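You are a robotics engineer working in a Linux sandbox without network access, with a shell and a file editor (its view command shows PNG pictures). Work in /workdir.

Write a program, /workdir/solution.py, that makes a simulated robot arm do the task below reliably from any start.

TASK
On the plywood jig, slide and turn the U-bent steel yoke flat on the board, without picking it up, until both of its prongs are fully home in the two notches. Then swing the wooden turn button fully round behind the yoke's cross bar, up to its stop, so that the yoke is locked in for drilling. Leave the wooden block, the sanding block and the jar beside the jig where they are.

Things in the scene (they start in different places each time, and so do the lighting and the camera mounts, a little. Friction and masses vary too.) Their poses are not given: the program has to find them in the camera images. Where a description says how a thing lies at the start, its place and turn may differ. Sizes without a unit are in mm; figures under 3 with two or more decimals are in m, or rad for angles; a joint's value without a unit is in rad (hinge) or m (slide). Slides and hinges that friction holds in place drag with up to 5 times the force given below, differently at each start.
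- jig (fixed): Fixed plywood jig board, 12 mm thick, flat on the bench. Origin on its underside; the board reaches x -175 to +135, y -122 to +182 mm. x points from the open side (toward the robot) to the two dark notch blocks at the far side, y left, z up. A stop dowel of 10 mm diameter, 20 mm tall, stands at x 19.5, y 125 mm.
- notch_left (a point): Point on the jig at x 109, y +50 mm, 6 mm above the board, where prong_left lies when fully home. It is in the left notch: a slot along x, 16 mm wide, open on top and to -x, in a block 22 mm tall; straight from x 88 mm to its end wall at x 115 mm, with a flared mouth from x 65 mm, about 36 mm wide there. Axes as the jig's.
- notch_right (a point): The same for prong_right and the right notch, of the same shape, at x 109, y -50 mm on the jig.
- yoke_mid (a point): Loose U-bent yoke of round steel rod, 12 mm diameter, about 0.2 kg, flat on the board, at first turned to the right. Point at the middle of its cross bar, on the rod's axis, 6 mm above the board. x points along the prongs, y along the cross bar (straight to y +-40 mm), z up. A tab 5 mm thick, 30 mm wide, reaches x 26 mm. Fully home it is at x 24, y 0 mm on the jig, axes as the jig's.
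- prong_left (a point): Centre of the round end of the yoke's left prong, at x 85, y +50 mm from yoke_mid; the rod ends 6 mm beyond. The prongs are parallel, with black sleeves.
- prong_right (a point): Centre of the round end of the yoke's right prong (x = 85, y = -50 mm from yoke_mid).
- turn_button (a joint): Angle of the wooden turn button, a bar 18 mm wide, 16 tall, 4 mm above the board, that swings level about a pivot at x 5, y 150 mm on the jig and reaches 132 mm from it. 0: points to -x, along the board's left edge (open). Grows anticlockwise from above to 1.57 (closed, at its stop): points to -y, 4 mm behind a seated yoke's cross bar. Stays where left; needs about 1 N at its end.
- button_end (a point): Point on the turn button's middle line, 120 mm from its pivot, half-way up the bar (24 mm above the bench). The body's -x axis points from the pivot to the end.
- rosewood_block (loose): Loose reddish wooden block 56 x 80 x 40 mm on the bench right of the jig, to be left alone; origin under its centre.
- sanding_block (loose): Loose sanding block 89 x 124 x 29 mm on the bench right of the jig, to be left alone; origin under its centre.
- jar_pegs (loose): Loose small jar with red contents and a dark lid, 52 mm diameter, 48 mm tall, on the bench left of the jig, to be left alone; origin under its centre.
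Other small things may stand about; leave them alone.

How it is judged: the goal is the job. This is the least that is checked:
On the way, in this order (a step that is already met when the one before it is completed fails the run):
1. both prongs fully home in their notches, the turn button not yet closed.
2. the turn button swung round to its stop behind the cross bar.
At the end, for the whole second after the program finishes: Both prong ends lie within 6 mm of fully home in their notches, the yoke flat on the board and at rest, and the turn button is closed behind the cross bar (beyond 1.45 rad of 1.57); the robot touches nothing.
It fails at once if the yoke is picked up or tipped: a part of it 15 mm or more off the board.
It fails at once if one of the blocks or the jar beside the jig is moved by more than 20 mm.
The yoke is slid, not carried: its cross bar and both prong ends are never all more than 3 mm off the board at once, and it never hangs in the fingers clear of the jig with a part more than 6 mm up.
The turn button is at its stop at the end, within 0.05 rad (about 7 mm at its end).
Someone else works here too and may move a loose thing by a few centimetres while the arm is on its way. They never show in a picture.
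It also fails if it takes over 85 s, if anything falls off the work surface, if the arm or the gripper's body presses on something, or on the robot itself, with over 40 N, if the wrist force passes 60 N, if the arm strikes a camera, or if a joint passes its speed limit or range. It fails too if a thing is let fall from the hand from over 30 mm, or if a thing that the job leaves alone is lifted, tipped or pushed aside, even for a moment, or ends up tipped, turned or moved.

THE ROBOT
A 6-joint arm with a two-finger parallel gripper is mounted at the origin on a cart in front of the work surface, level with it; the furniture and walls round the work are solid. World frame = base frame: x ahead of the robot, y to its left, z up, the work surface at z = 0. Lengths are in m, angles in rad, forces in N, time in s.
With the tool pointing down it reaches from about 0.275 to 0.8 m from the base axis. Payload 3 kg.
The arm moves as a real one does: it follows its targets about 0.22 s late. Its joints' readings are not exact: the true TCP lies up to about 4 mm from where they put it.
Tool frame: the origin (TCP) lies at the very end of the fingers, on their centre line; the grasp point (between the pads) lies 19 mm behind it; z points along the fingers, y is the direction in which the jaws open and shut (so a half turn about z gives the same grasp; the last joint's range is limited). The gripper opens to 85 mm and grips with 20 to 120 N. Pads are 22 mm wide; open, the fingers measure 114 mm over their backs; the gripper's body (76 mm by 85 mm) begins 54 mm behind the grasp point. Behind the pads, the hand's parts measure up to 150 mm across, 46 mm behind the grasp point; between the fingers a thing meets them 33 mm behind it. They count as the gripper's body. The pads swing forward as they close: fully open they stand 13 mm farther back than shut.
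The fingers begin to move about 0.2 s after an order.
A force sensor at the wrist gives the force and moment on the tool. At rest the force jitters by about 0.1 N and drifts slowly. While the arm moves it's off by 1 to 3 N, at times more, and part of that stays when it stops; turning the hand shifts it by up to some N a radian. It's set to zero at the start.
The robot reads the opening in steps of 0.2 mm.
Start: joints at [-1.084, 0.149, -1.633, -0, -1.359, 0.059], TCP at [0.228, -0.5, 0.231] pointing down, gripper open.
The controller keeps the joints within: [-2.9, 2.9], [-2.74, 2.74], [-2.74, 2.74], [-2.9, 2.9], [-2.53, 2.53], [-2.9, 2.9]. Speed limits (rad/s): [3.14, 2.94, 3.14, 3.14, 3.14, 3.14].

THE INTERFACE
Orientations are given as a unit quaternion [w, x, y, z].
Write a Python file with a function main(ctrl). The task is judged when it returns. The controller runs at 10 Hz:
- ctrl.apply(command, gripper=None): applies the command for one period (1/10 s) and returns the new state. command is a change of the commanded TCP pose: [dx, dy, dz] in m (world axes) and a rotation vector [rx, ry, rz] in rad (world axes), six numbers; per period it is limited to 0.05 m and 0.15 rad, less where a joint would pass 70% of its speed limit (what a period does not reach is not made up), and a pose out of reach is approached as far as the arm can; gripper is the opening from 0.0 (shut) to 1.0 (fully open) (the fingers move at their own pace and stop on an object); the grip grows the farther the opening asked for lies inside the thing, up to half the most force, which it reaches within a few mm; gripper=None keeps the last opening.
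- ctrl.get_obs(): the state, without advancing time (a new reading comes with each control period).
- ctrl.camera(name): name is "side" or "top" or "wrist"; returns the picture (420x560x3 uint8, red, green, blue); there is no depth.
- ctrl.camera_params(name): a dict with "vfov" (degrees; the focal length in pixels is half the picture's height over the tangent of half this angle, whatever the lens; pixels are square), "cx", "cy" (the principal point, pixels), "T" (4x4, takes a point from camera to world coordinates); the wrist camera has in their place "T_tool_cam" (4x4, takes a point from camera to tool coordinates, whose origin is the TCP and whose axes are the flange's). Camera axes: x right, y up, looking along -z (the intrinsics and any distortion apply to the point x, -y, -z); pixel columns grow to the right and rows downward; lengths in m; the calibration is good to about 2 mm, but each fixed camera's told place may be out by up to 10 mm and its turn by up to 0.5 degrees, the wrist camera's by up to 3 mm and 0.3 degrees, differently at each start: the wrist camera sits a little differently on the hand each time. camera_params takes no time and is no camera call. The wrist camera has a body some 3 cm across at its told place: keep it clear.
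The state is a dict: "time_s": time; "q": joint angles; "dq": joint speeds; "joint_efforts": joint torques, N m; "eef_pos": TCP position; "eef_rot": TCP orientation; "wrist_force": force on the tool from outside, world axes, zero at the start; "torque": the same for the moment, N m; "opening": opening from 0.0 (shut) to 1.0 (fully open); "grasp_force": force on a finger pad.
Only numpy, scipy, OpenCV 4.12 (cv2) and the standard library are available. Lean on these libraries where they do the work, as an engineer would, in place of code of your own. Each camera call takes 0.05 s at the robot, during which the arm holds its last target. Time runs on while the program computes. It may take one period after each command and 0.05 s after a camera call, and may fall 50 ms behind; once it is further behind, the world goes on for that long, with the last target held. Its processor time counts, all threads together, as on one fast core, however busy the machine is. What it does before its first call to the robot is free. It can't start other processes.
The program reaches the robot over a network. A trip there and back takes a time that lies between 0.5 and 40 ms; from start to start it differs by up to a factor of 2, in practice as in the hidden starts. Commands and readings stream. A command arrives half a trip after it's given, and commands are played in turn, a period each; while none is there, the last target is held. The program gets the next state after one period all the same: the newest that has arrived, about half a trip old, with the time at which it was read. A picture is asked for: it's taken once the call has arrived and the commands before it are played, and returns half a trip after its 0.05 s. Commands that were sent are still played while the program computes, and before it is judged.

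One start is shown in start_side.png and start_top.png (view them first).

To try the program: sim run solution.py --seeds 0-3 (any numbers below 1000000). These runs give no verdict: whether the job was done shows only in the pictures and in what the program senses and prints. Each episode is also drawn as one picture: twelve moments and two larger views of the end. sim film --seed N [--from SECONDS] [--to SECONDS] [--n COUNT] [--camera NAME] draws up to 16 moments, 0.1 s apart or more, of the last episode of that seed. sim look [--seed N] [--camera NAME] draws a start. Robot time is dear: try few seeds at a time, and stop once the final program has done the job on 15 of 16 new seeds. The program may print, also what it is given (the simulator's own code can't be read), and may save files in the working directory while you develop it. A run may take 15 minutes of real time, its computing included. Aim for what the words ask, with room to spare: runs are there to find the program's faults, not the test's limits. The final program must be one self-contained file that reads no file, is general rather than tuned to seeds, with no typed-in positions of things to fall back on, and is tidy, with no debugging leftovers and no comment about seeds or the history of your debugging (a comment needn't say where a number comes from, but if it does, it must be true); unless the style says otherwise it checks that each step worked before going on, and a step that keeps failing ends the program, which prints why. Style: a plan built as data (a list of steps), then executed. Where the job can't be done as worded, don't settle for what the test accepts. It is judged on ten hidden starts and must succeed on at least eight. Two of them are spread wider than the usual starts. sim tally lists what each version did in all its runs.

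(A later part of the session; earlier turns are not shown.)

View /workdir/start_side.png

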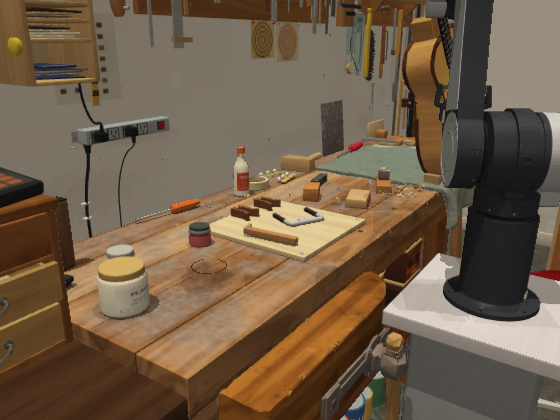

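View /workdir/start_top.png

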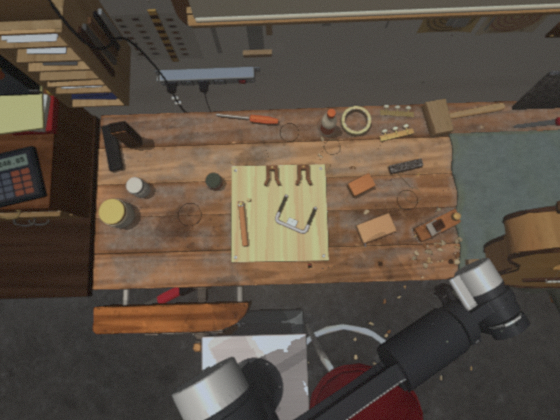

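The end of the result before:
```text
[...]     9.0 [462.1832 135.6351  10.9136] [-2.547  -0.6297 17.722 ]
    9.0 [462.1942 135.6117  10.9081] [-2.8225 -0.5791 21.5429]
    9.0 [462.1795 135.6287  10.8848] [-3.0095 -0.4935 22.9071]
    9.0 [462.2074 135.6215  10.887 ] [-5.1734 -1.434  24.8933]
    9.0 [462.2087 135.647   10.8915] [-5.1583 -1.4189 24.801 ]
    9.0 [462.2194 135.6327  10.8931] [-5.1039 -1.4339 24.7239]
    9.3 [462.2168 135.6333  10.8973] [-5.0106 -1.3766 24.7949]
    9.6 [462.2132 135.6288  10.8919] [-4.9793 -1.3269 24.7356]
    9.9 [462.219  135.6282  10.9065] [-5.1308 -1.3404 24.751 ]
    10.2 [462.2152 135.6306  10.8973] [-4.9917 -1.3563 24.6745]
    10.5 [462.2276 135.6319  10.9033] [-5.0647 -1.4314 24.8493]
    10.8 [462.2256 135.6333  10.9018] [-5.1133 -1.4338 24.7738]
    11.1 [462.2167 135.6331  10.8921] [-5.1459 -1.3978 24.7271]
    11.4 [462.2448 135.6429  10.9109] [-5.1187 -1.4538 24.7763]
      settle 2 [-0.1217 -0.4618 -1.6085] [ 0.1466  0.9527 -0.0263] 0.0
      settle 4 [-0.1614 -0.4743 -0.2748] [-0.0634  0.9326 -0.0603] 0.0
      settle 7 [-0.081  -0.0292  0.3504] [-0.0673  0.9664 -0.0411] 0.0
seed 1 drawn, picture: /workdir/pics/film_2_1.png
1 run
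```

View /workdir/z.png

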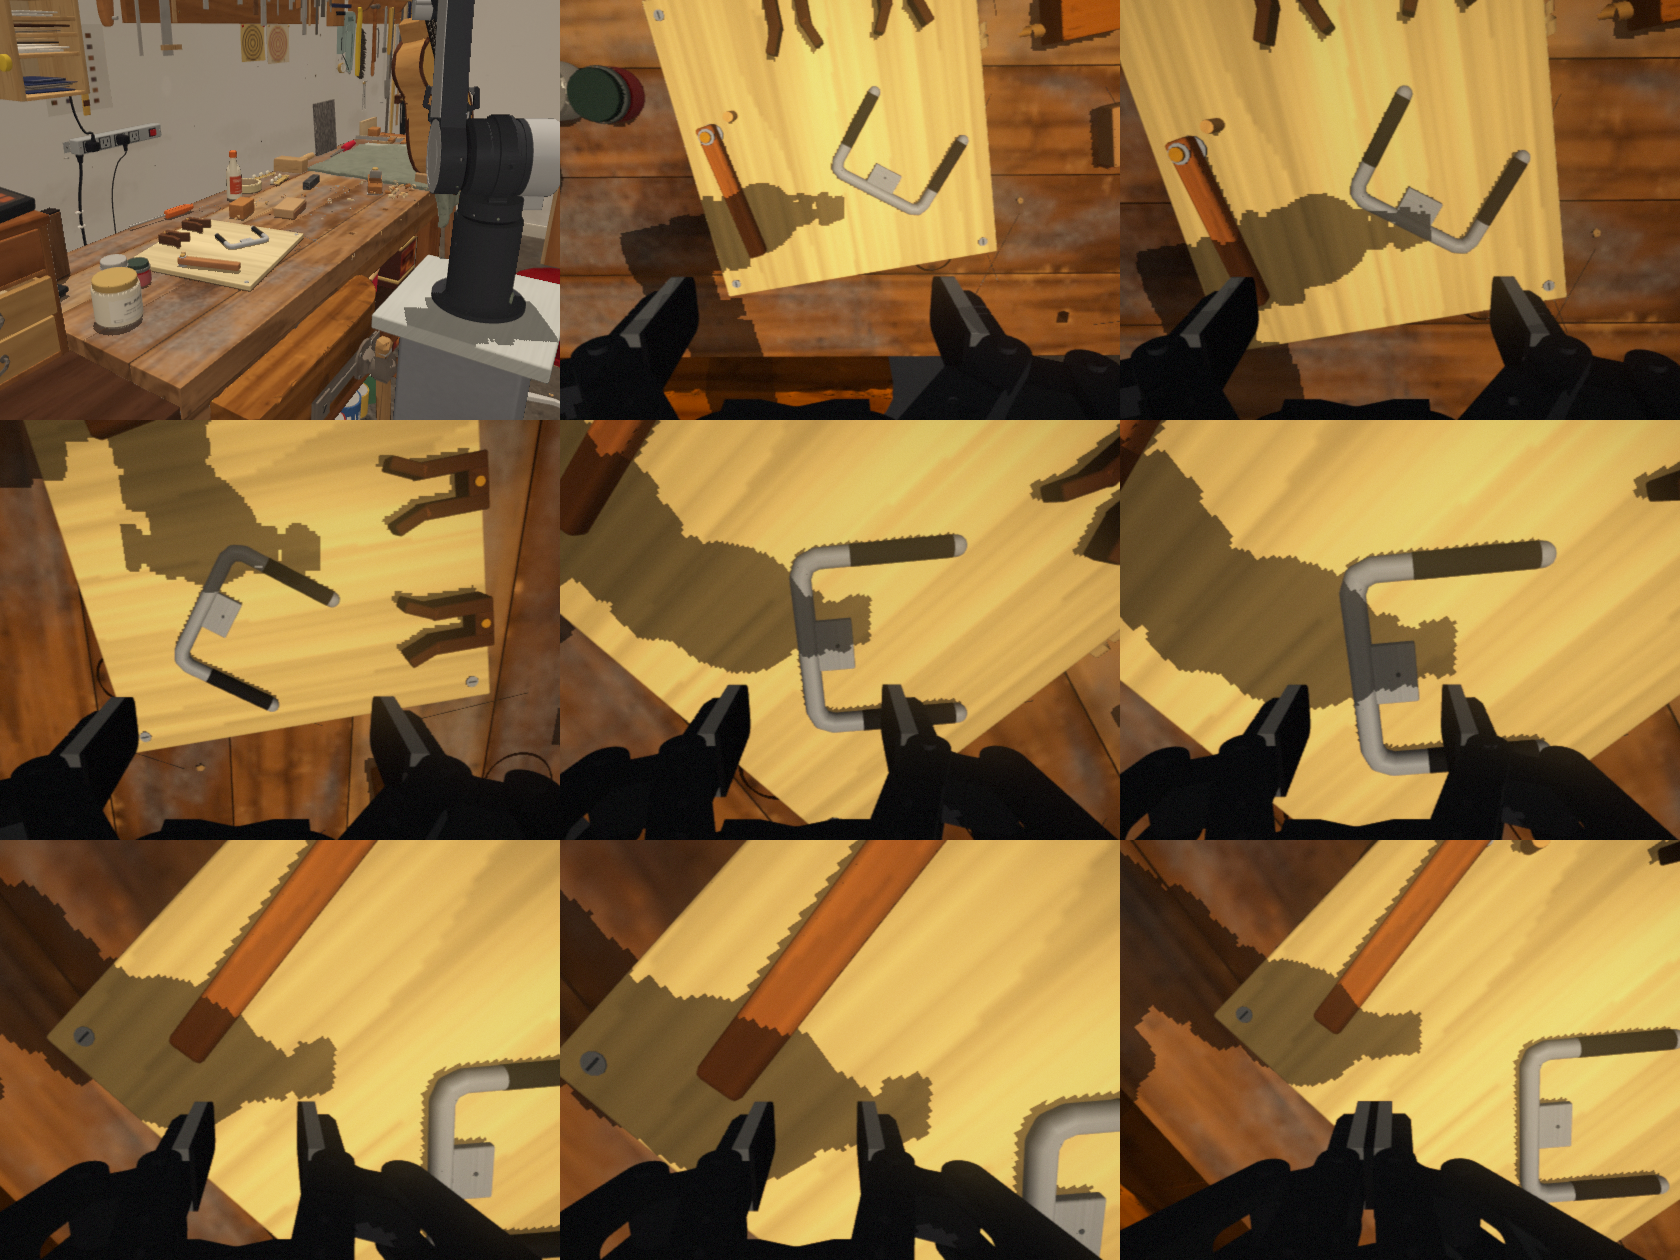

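```bash
cd /workdir; python3 -c "
import pickle,cv2,numpy as np
D=pickle.load(open('d/p0.pkl','rb'));R=[]
for im in (D[2][1],D[4][1],cv2.resize(cv2.imread('pics/look_3.png')[100:310,100:380,::-1],None,fx=2,fy=2)):
  L=np.log(cv2.GaussianBlur(im.astype('f4'),(0,0),.7)+4)
  R.append(np.hstack([np.clip(x,0,1)*255 for x in ((L[...,0]-L[...,1]),(L[...,1]-L[...,2]),(L[...,1]-2.5)/3.1)]))
cv2.imwrite('z.png',np.vstack(R).astype('u1'))
cv2.imwrite('z2.png',np.hstack([cv2.resize(D[4][1][0:280,340:520,::-1],None,fx=4,fy=4,interpolation=cv2.INTER_CUBIC),cv2.resize(D[4][1][30:310,150:360,::-1],None,fx=4,fy=4,interpolation=cv2.INTER_CUBIC)]))"
```

View /workdir/z.png

View /workdir/z2.png

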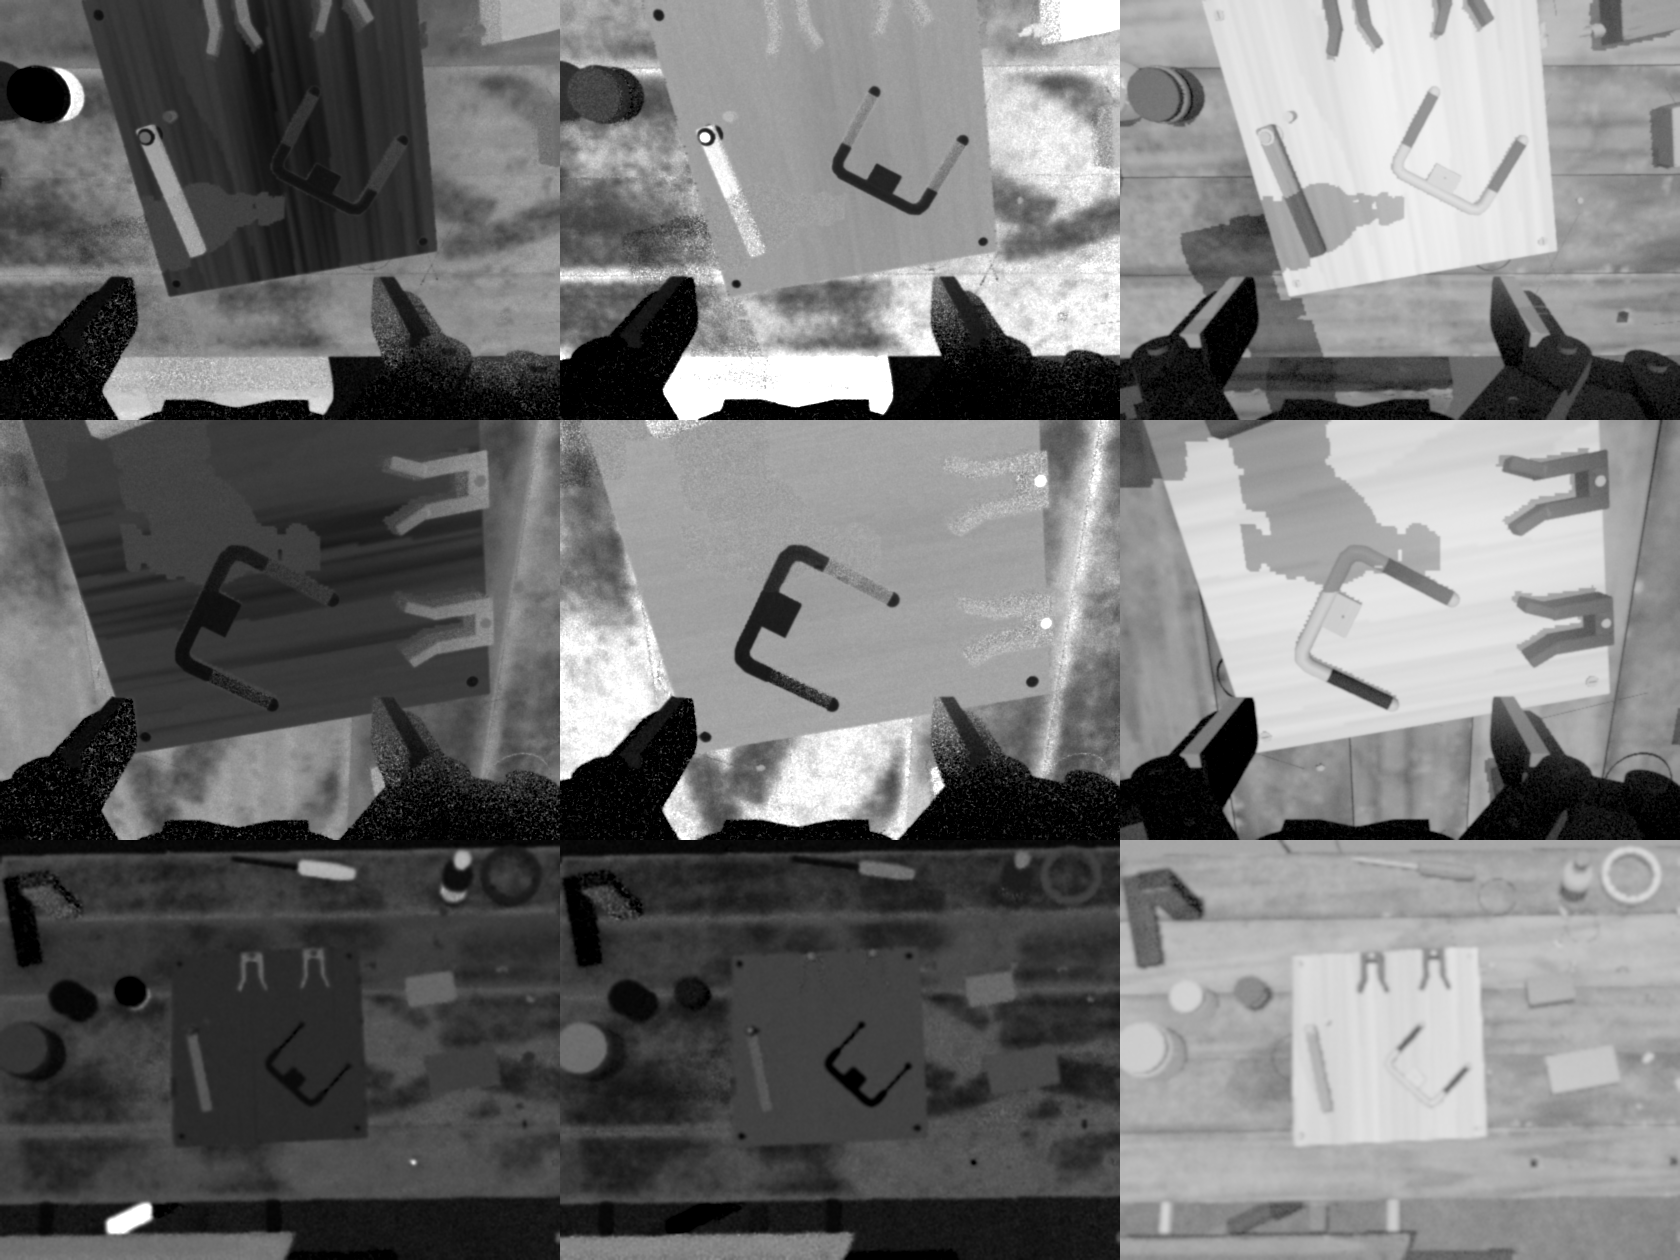

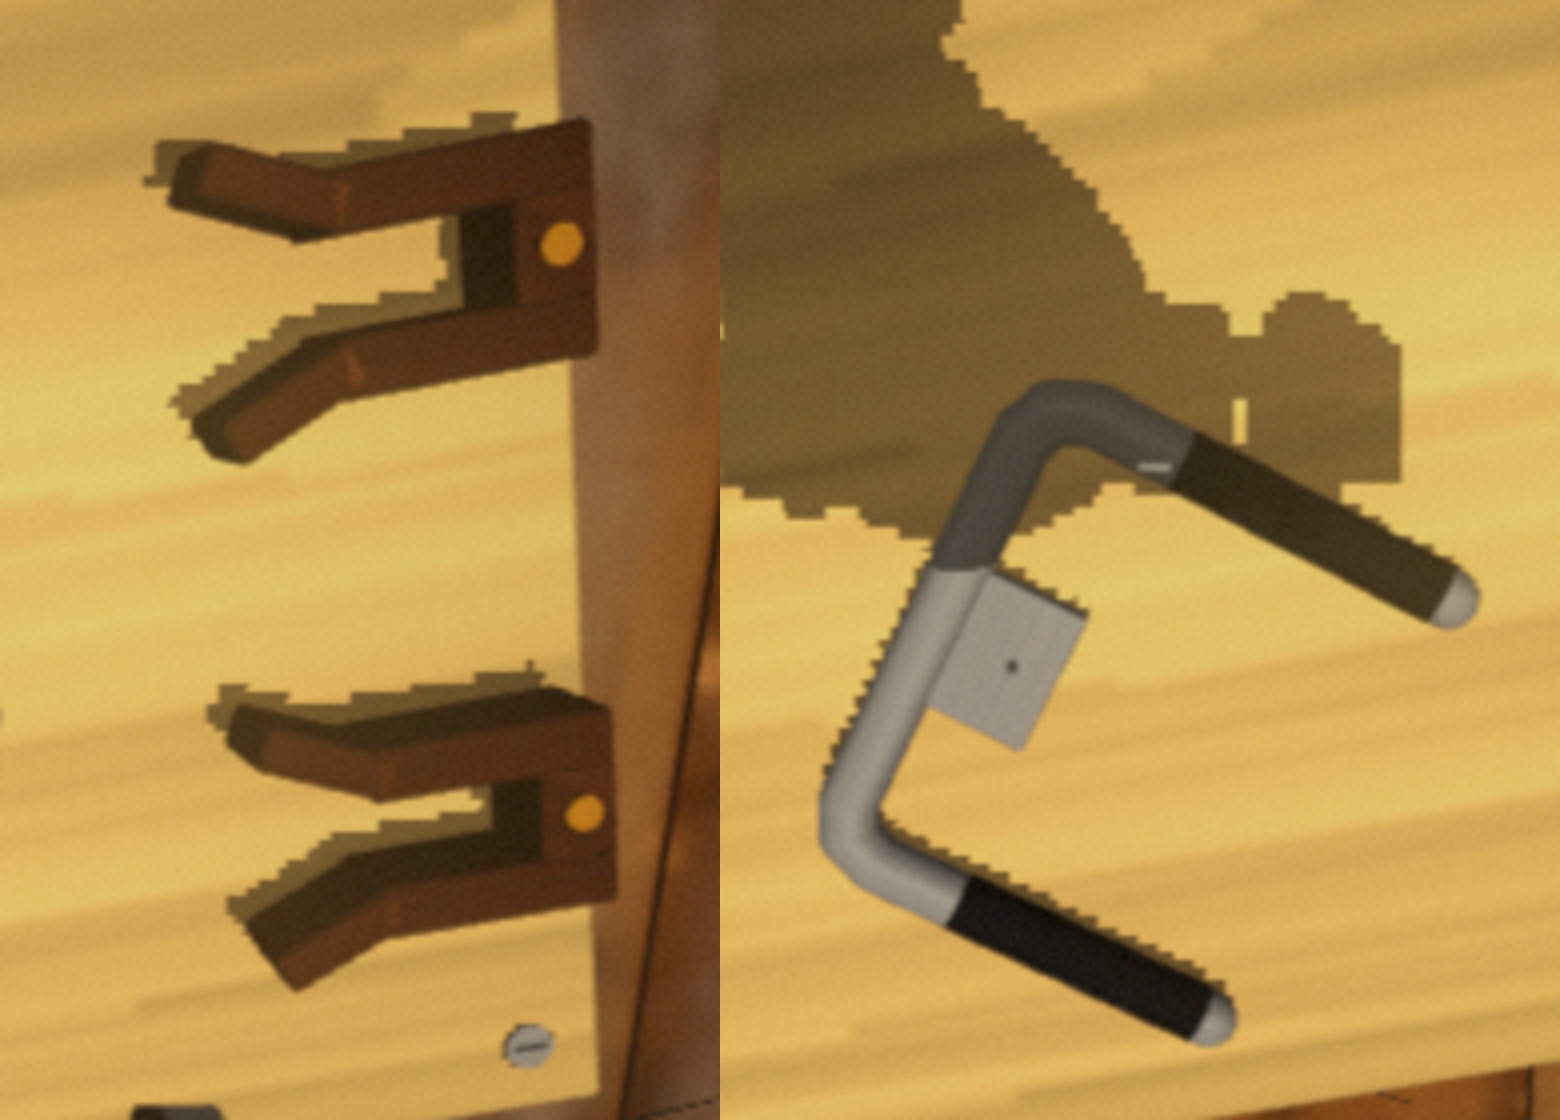

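```bash
cd /workdir; cat > part1.py <<'E'
"""Slide the yoke home on the drilling jig and lock it with the turn button.

The fixed top camera finds the jig roughly; the wrist camera then measures jig, yoke and
button by fitting their outlines. The fingers pinch the yoke over cross bar and tab and
slide it on the board, then, shut, push the button round. PLAN, at the end, lists the steps.

Lengths are in m, angles in rad. A planar pose is an array (x, y, yaw).
"""
from collections import Counter
from typing import Callable, NamedTuple

import cv2
import numpy as np
from scipy.optimize import least_squares
from scipy.spatial.transform import Rotation

MM = 1e-3
QUARTER = np.pi / 2
PERIOD = 0.1

# The jig, in its own frame. Heights are above the bench.
BOARD_X = (-175 * MM, 135 * MM)
BOARD_Y = (-122 * MM, 182 * MM)
BOARD_TOP = 12 * MM
NOTCH_Y = 50 * MM
NOTCH_TOP = BOARD_TOP + 22 * MM
NOTCH_WALL = 12 * MM
SLOT_HALF, MOUTH_HALF = 8 * MM, 18 * MM
MOUTH_X, THROAT_X, SLOT_END_X = 65 * MM, 88 * MM, 115 * MM
HOME = np.array([24 * MM, 0.0, 0.0])
PIVOT = np.array([5 * MM, 150 * MM])
BUTTON_HALF_WIDTH, BUTTON_HALF_HEIGHT, BUTTON_Z = 9 * MM, 8 * MM, 24 * MM
BUTTON_CLOSED = QUARTER

# The yoke, in its own frame.
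ROD_RADIUS = 6 * MM
ROD_Z = BOARD_TOP + ROD_RADIUS
BAR_HALF = 40 * MM
PRONG_X, PRONG_Y = 85 * MM, 50 * MM
SLEEVE_X = 28 * MM
TAB_X, TAB_HALF = 26 * MM, 15 * MM

# The hand.
STROKE = 85 * MM
PAD_HALF = 11 * MM


class StepFailed(Exception):
    """A step did not achieve what it was for."""


def require(condition, why):
    if not condition:
        raise StepFailed(why)


# ---------------------------------------------------------------- planar geometry

def turned(vectors, angle):
    c, s = np.cos(angle), np.sin(angle)
    return np.asarray(vectors) @ np.array([[c, s], [-s, c]])


def placed(pose, points):
    """Points given in the frame `pose`, expressed in that frame's parent."""
    return turned(points, pose[2]) + pose[:2]


def compose(a, b):
    return np.r_[placed(a, b[:2]), a[2] + b[2]]


def relative(a, b):
    """Pose b as seen from pose a."""
    return np.r_[turned(b[:2] - a[:2], -a[2]), (b[2] - a[2] + np.pi) % (2 * np.pi) - np.pi]


def prong_ends(yoke):
    return placed(yoke, [[PRONG_X, PRONG_Y], [PRONG_X, -PRONG_Y]])


def grid(xs, ys, step):
    """Points of a regular grid, shape (nx, ny, 2)."""
    return np.stack(np.meshgrid(np.arange(*xs, step), np.arange(*ys, step), indexing="ij"), -1)


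# ---------------------------------------------------------------- outline models

# Picture channels. The two colour ratios hardly change in a shadow.
BRIGHT, RED, GREY = range(3)

EDGE = np.dtype([("at", float, 2), ("normal", float, 2), ("z", float), ("channel", int),
                 ("radius", float), ("half_height", float), ("one_sided", bool)])


def edges(at, normal, z, channel, radius=0.0, half_height=0.0, one_sided=False):
    """Outline samples: `channel` falls along the outward `normal`.

    The silhouette lies outside `at` for a round rod (radius) or an upright face
    (half_height). A one-sided edge is a silhouette only when it faces away from the camera.
    """
    out = np.zeros(len(at), EDGE)
    out["at"], out["normal"], out["z"], out["channel"] = at, normal, z, channel
    out["radius"], out["half_height"], out["one_sided"] = radius, half_height, one_sided
    return out


def line(a, b, side, spacing, *args, **kwargs):
    """Samples from a to b with the outside on the left (side +1) or on the right (-1)."""
    a, b = np.array(a), np.array(b)
    length = np.linalg.norm(b - a)
    count = int(length / spacing) + 1
    at = a + np.outer((np.arange(count) + 0.5) / count, b - a)
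    return edges(at, turned((b - a) / length, side * QUARTER), *args, **kwargs)


def jig_outline():
    corners = [(BOARD_X[i], BOARD_Y[j]) for i, j in ((0, 0), (1, 0), (1, 1), (0, 1), (0, 0))]
    parts = [line(a, b, -1, 5 * MM, BOARD_TOP, BRIGHT) for a, b in zip(corners, corners[1:])]
    board = np.concatenate(parts)
    x, y = board["at"].T
    parts = [board[(x < SLOT_END_X) | (np.abs(y) > NOTCH_Y + 40 * MM)]]
    for centre in (NOTCH_Y, -NOTCH_Y):
        for side in (1, -1):
            for offset, outward in ((SLOT_HALF, -side), (SLOT_HALF + NOTCH_WALL, side)):
                y = centre + side * offset
                parts.append(line((THROAT_X + 4 * MM, y), (SLOT_END_X - 2 * MM, y), outward,
                                  1.5 * MM, NOTCH_TOP, RED, one_sided=True))
    return np.concatenate(parts)


def yoke_outline():
    """The bare steel of the rod: cross bar, bends, prong roots and prong ends."""
    rod = dict(z=ROD_Z, channel=GREY, radius=ROD_RADIUS)
    bend = PRONG_Y - BAR_HALF
    parts = [line((0, -BAR_HALF), (0, BAR_HALF), 1, 2 * MM, **rod)]
    for side in (1, -1):
        y = side * PRONG_Y
        parts.append(line((0, side * (TAB_HALF + 5 * MM)), (0, side * (BAR_HALF - 2 * MM)),
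                          -side, 2 * MM, **rod))
        parts += [line((bend + 2 * MM, y), (SLEEVE_X - 2 * MM, y), flank, 1.5 * MM, **rod)
                  for flank in (1, -1)]
        a = np.linspace(-1.2, 1.2, 11)
        parts.append(edges([(PRONG_X, y)] * len(a), np.c_[np.cos(a), np.sin(a)], **rod))
    return np.concatenate(parts)


def button_outline():
    """The button's two flanks, in a frame at its pivot with -x toward its end."""
    return np.concatenate([
        line((-125 * MM, side * BUTTON_HALF_WIDTH), (-35 * MM, side * BUTTON_HALF_WIDTH), side,
             3 * MM, BUTTON_Z, RED, half_height=BUTTON_HALF_HEIGHT) for side in (1, -1)])


def jig_pattern(p):
    """Rough brightness of the jig seen from above, at points p of its frame."""
    x, y = p[..., 0], p[..., 1]
    board = (x > BOARD_X[0]) & (x < BOARD_X[1]) & (y > BOARD_Y[0]) & (y < BOARD_Y[1])
    half = np.interp(x, (MOUTH_X, THROAT_X), (MOUTH_HALF, SLOT_HALF))
    off = np.abs(np.abs(y) - NOTCH_Y)
    walls = (x > MOUTH_X) & (off < half + NOTCH_WALL) & ((off > half) | (x > SLOT_END_X))
    return board & ~walls


def yoke_pattern(p):
    """Where the yoke shows bare steel, at points p of its frame."""
    x, y = p[..., 0], np.abs(p[..., 1])
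    bar = (np.abs(x) < ROD_RADIUS) & (y < PRONG_Y)
    roots = (x > 0) & (x < SLEEVE_X) & (np.abs(y - PRONG_Y) < ROD_RADIUS)
    ends = np.hypot(x - PRONG_X, y - PRONG_Y) < ROD_RADIUS
    return bar | roots | ends | ((x > 0) & (x < TAB_X) & (y < TAB_HALF))


JIG_OUTLINE, YOKE_OUTLINE, BUTTON_OUTLINE = jig_outline(), yoke_outline(), button_outline()


# ---------------------------------------------------------------- vision

class View:
    """One picture with its camera pose; what the hand hides reads as NaN."""

    def __init__(self, picture, params, state):
        height = picture.shape[0]
        self.focal = height / 2 / np.tan(np.radians(params["vfov"]) / 2)
        self.centre = np.array([params["cx"], params["cy"]])
        smooth = cv2.GaussianBlur(picture.astype(np.float32), (0, 0), 0.8)
        r, g, b = cv2.split(np.log(smooth + 4))
        self.channels = np.dstack([g, r - g, b - g])
        if "T" in params:
            self.pose = np.array(params["T"])
            return
        tool = np.eye(4)
        tool[:3, :3] = Rotation.from_quat(np.roll(state["eef_rot"], -1)).as_matrix()
        tool[:3, 3] = state["eef_pos"]
        self.pose = tool @ params["T_tool_cam"]
        self._hide_fingers(tool, state["opening"] * STROKE / 2)

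    def _hide_fingers(self, tool, half_gap):
        hidden = np.zeros(self.channels.shape[:2], np.uint8)
        for side in (1, -1):
            corners = np.array([(x, side * y, z)
                                for z, depth, back in ((0, 15 * MM, half_gap + 20 * MM),
                                                       (-60 * MM, 22 * MM, 80 * MM))
                                for x in (-2 * depth, depth) for y in (half_gap - 4 * MM, back)])
            pixels = self.pixels(corners @ tool[:3, :3].T + tool[:3, 3])
            cv2.fillConvexPoly(hidden, cv2.convexHull(pixels.astype(np.int32)), 1)
        hidden[-40:] = 1
        self.channels[hidden > 0] = np.nan

    def pixels(self, points):
        p = (points - self.pose[:3, 3]) @ self.pose[:3, :3]
        return self.centre + self.focal * p[..., :2] * (1, -1) / -p[..., 2:]

    def sample(self, xy, z):
        """All channels at a two-dimensional array of world points."""
        z = np.broadcast_to(z, xy.shape[:-1])[..., None]
        uv = self.pixels(np.concatenate([xy, z], -1)).astype(np.float32)
        return cv2.remap(self.channels, uv, None, cv2.INTER_LINEAR, borderValue=(np.nan,) * 3)

    def search(self, pattern, channel, z, frame, area, middle, reach, step, yaws):
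        """Best match of `pattern` (centred on `middle`) within `area` of `frame`."""
        points = grid(*area, step)
        plan = self.sample(placed(frame, points), z)[..., channel]
        require(np.isfinite(plan).any(), "the area to search is out of view")
        plan = np.where(np.isnan(plan), np.nanmedian(plan), plan)
        offsets = grid((-reach, reach), (-reach, reach), step)
        best_score, best_pose = -1.0, None
        for yaw in yaws:
            template = pattern(turned(offsets, -yaw) + middle).astype(np.float32)
            template -= template.mean()
            _, score, _, (j, i) = cv2.minMaxLoc(cv2.matchTemplate(plan, template, cv2.TM_CCORR))
            if score > best_score:
                origin = points[i, j] + reach - turned(middle, yaw)
                best_score, best_pose = score, np.r_[origin, yaw]
        return compose(frame, best_pose)

    def silhouette(self, outline, pose):
        """World positions and normals of the outline, and which samples are usable."""
        at, normal = placed(pose, outline["at"]), turned(outline["normal"], pose[2])
        slant = np.sum((at - self.pose[:2, 3]) * normal, 1) / (self.pose[2, 3] - outline["z"])
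        out = outline["radius"] * np.hypot(1, slant) + outline["half_height"] * np.abs(slant)
        return at + out[:, None] * normal, normal, ~outline["one_sided"] | (slant > 0)

    def falls(self, outline, pose, shifts):
        """How far each sample's channel falls across the silhouette moved out by `shifts`."""
        at, normal, usable = self.silhouette(outline, pose)
        gap = 1.5 * (self.pose[2, 3] - BOARD_TOP) / self.focal
        inner, outer = (
            self.sample(at[:, None] + (shifts + d)[:, None] * normal[:, None],
                        outline["z"][:, None])[np.arange(len(at)), :, outline["channel"]]
            for d in (-gap, gap))
        return np.where(usable[:, None], inner - outer, np.nan)

    def fit(self, outline, pose, reaches, fit_height=False):
        """Refine `pose` on the picture's edges, looking for them within shrinking `reaches`.

        With fit_height the camera's height is corrected too, from the outline's known size.
        Returns the pose and the share of the visible outline that lies on an edge.
        """
        for reach in reaches:
            shifts = np.linspace(-reach, reach, 41)
            falls = self.falls(outline, pose, shifts)
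            visible = np.isfinite(falls).all(1)
            falls, seen = falls[visible], outline[visible]
            found = falls.max(1, initial=0) > 0.06
            if found.sum() < 20:
                return pose, 0.0
            peak = np.maximum(falls - 0.7 * falls.max(1, keepdims=True), 0)[found]
            at, normal, _ = self.silhouette(seen[found], pose)
            measured = at + (peak @ shifts / peak.sum(1))[:, None] * normal
            spread = (measured - self.pose[:2, 3]) / (self.pose[2, 3] - seen["z"][found, None])

            def misses(d):
                model = placed(pose + d[:3], turned(at - pose[:2], -pose[2]))
                miss = np.sum((measured + fit_height * d[3] * spread - model) * normal, 1)
                return np.r_[miss, d * (0.02, 0.02, 0.002, 0.02)] / MM

            result = least_squares(misses, np.zeros(4), loss="cauchy", f_scale=reach / 5 / MM,
                                   x_scale=(MM, MM, 0.01, MM), max_nfev=12)
            pose = pose + result.x[:3]
            self.pose[2, 3] += result.x[3]
        return pose, np.sum(np.abs(result.fun[:-4]) < 1.2) / visible.sum()


def find_jig(view):
    """Rough pose of the jig anywhere on the bench within the arm's reach."""
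    middle = np.array([np.mean(BOARD_X), np.mean(BOARD_Y)])
    pose = view.search(jig_pattern, BRIGHT, BOARD_TOP, np.zeros(3), ((0.15, 1.0), (-0.6, 0.6)),
                       middle, 0.21, 5 * MM, np.radians(np.arange(-42, 43, 3)))
    return view.fit(JIG_OUTLINE, pose, (14 * MM, 8 * MM))


def find_yoke(view, jig):
    """Pose of the yoke anywhere on the board."""
    view_area = ((-0.23, 0.17), (-0.2, 0.2))
    best = (None, -1.0)
    pose = view.search(yoke_pattern, GREY, ROD_Z, jig, view_area, np.array([35 * MM, 0]),
                       0.09, 2.5 * MM, np.radians(np.arange(-100, 41, 4)))
    return view.fit(YOKE_OUTLINE, pose, (5 * MM, 3 * MM, 2.5 * MM))


def find_button(view, jig):
    """Angle of the turn button."""
    angles = np.arange(-0.2, BUTTON_CLOSED + 0.2, 0.005)
    scores = [np.nansum(np.clip(view.falls(BUTTON_OUTLINE, compose(jig, np.r_[PIVOT, angle]),
                                           np.zeros(1)), -0.3, 0.3)) for angle in angles]
    return angles[np.argmax(scores)], max(scores) / len(BUTTON_OUTLINE)
E
cat > t.py <<'E'
import pickle,time
from part1 import *
np.set_printoptions(precision=4,suppress=True)
D=pickle.load(open('d/p0.pkl','rb'))
V=lambda i:View(*D[i][1:])
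t=time.time();j,q=find_jig(V(0));print(j,q,time.time()-t)
out=[]
for i in (2,3,4,5):
    v=V(i);z=v.pose[2,3];t=time.time()
    jj,q=v.fit(JIG_OUTLINE,j,(.025,.012,.005,.003),i<5);print(i,jj,q,v.pose[2,3]-z,time.time()-t);t=time.time()
    if i==2:j=jj
    y,q=find_yoke(v,jj);print('   yoke',y,relative(jj,y),q,time.time()-t);t=time.time()
    print('   btn',find_button(v,jj),time.time()-t)
    im=D[i][1][...,::-1].copy(); im[np.isnan(v.channels[...,0])]//=2; im[np.isnan(v.channels[...,0]),0]+=80
    im=cv2.resize(im,None,fx=1.6,fy=1.6)
    for o,p in((JIG_OUTLINE,jj),(YOKE_OUTLINE,y)):
        at,n,u=v.silhouette(o,p)
        for a in v.pixels(np.c_[at,o['z']])[u]: cv2.circle(im,tuple(((a+.5)*1.6).astype(int).tolist()),1,(255,0,0),-1)
    out.append(im)
    if i==4:
        def orth(p,z,xs,ys):
            g=grid(xs,ys,.000125);uv=v.pixels(np.dstack([placed(p,g),g[...,0]*0+z])).astype('f4')
            o=cv2.remap(D[i][1][...,::-1].copy(),uv,None,cv2.INTER_CUBIC);o[::80,::4]=255;o[::4,::80]=255;return o
        cv2.imwrite('z2.png',np.vstack([orth(jj,NOTCH_TOP,(.05,.14),(-.09,.09)),orth(y,ROD_Z,(-.01,.1),(-.09,.09))]))
cv2.imwrite('z.png',np.vstack([np.hstack(out[:2]),np.hstack(out[2:])]))
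E
python3 t.py
```

View /workdir/z.png

View /workdir/z2.png

```text
[0.5883 0.0741 0.1761] 0.8634686346863468 0.06983757019042969
2 [0.592  0.067  0.1842] 0.9753086419753086 0.000888108151906819 0.029212474822998047
   yoke [ 0.5115  0.0493 -0.48  ] [-0.0823 -0.0027 -0.6641] 1.0 0.04845261573791504
   btn (np.float64(0.1400000000000003), np.float32(0.17830276)) 0.06899523735046387
3 [0.5918 0.0673 0.1853] 1.0 0.0008978131488704411 0.028751373291015625
   yoke [ 0.5113  0.0497 -0.4784] [-0.0824 -0.0025 -0.6636] 1.0 0.04858756065368652
   btn (np.float64(0.09500000000000025), np.float32(0.064448446)) 0.06547904014587402
4 [0.5925 0.0644 0.1891] 0.7969924812030075 -0.0011810872182398957 0.03912353515625
   yoke [ 0.5113  0.0457 -0.4806] [-0.0833 -0.0031 -0.6697] 1.0 0.0508418083190918
   btn (np.float64(0.1350000000000003), np.float32(0.04033922)) 0.07714152336120605
5 [0.592  0.067  0.1842] 0.0 0.0 0.0038924217224121094
   yoke [ 0.5106  0.0471 -0.4784] [-0.0836 -0.0046 -0.6626] 1.0 0.03699183464050293
   btn (np.float64(0.1350000000000003), np.float32(0.10331222)) 0.05150556564331055
```

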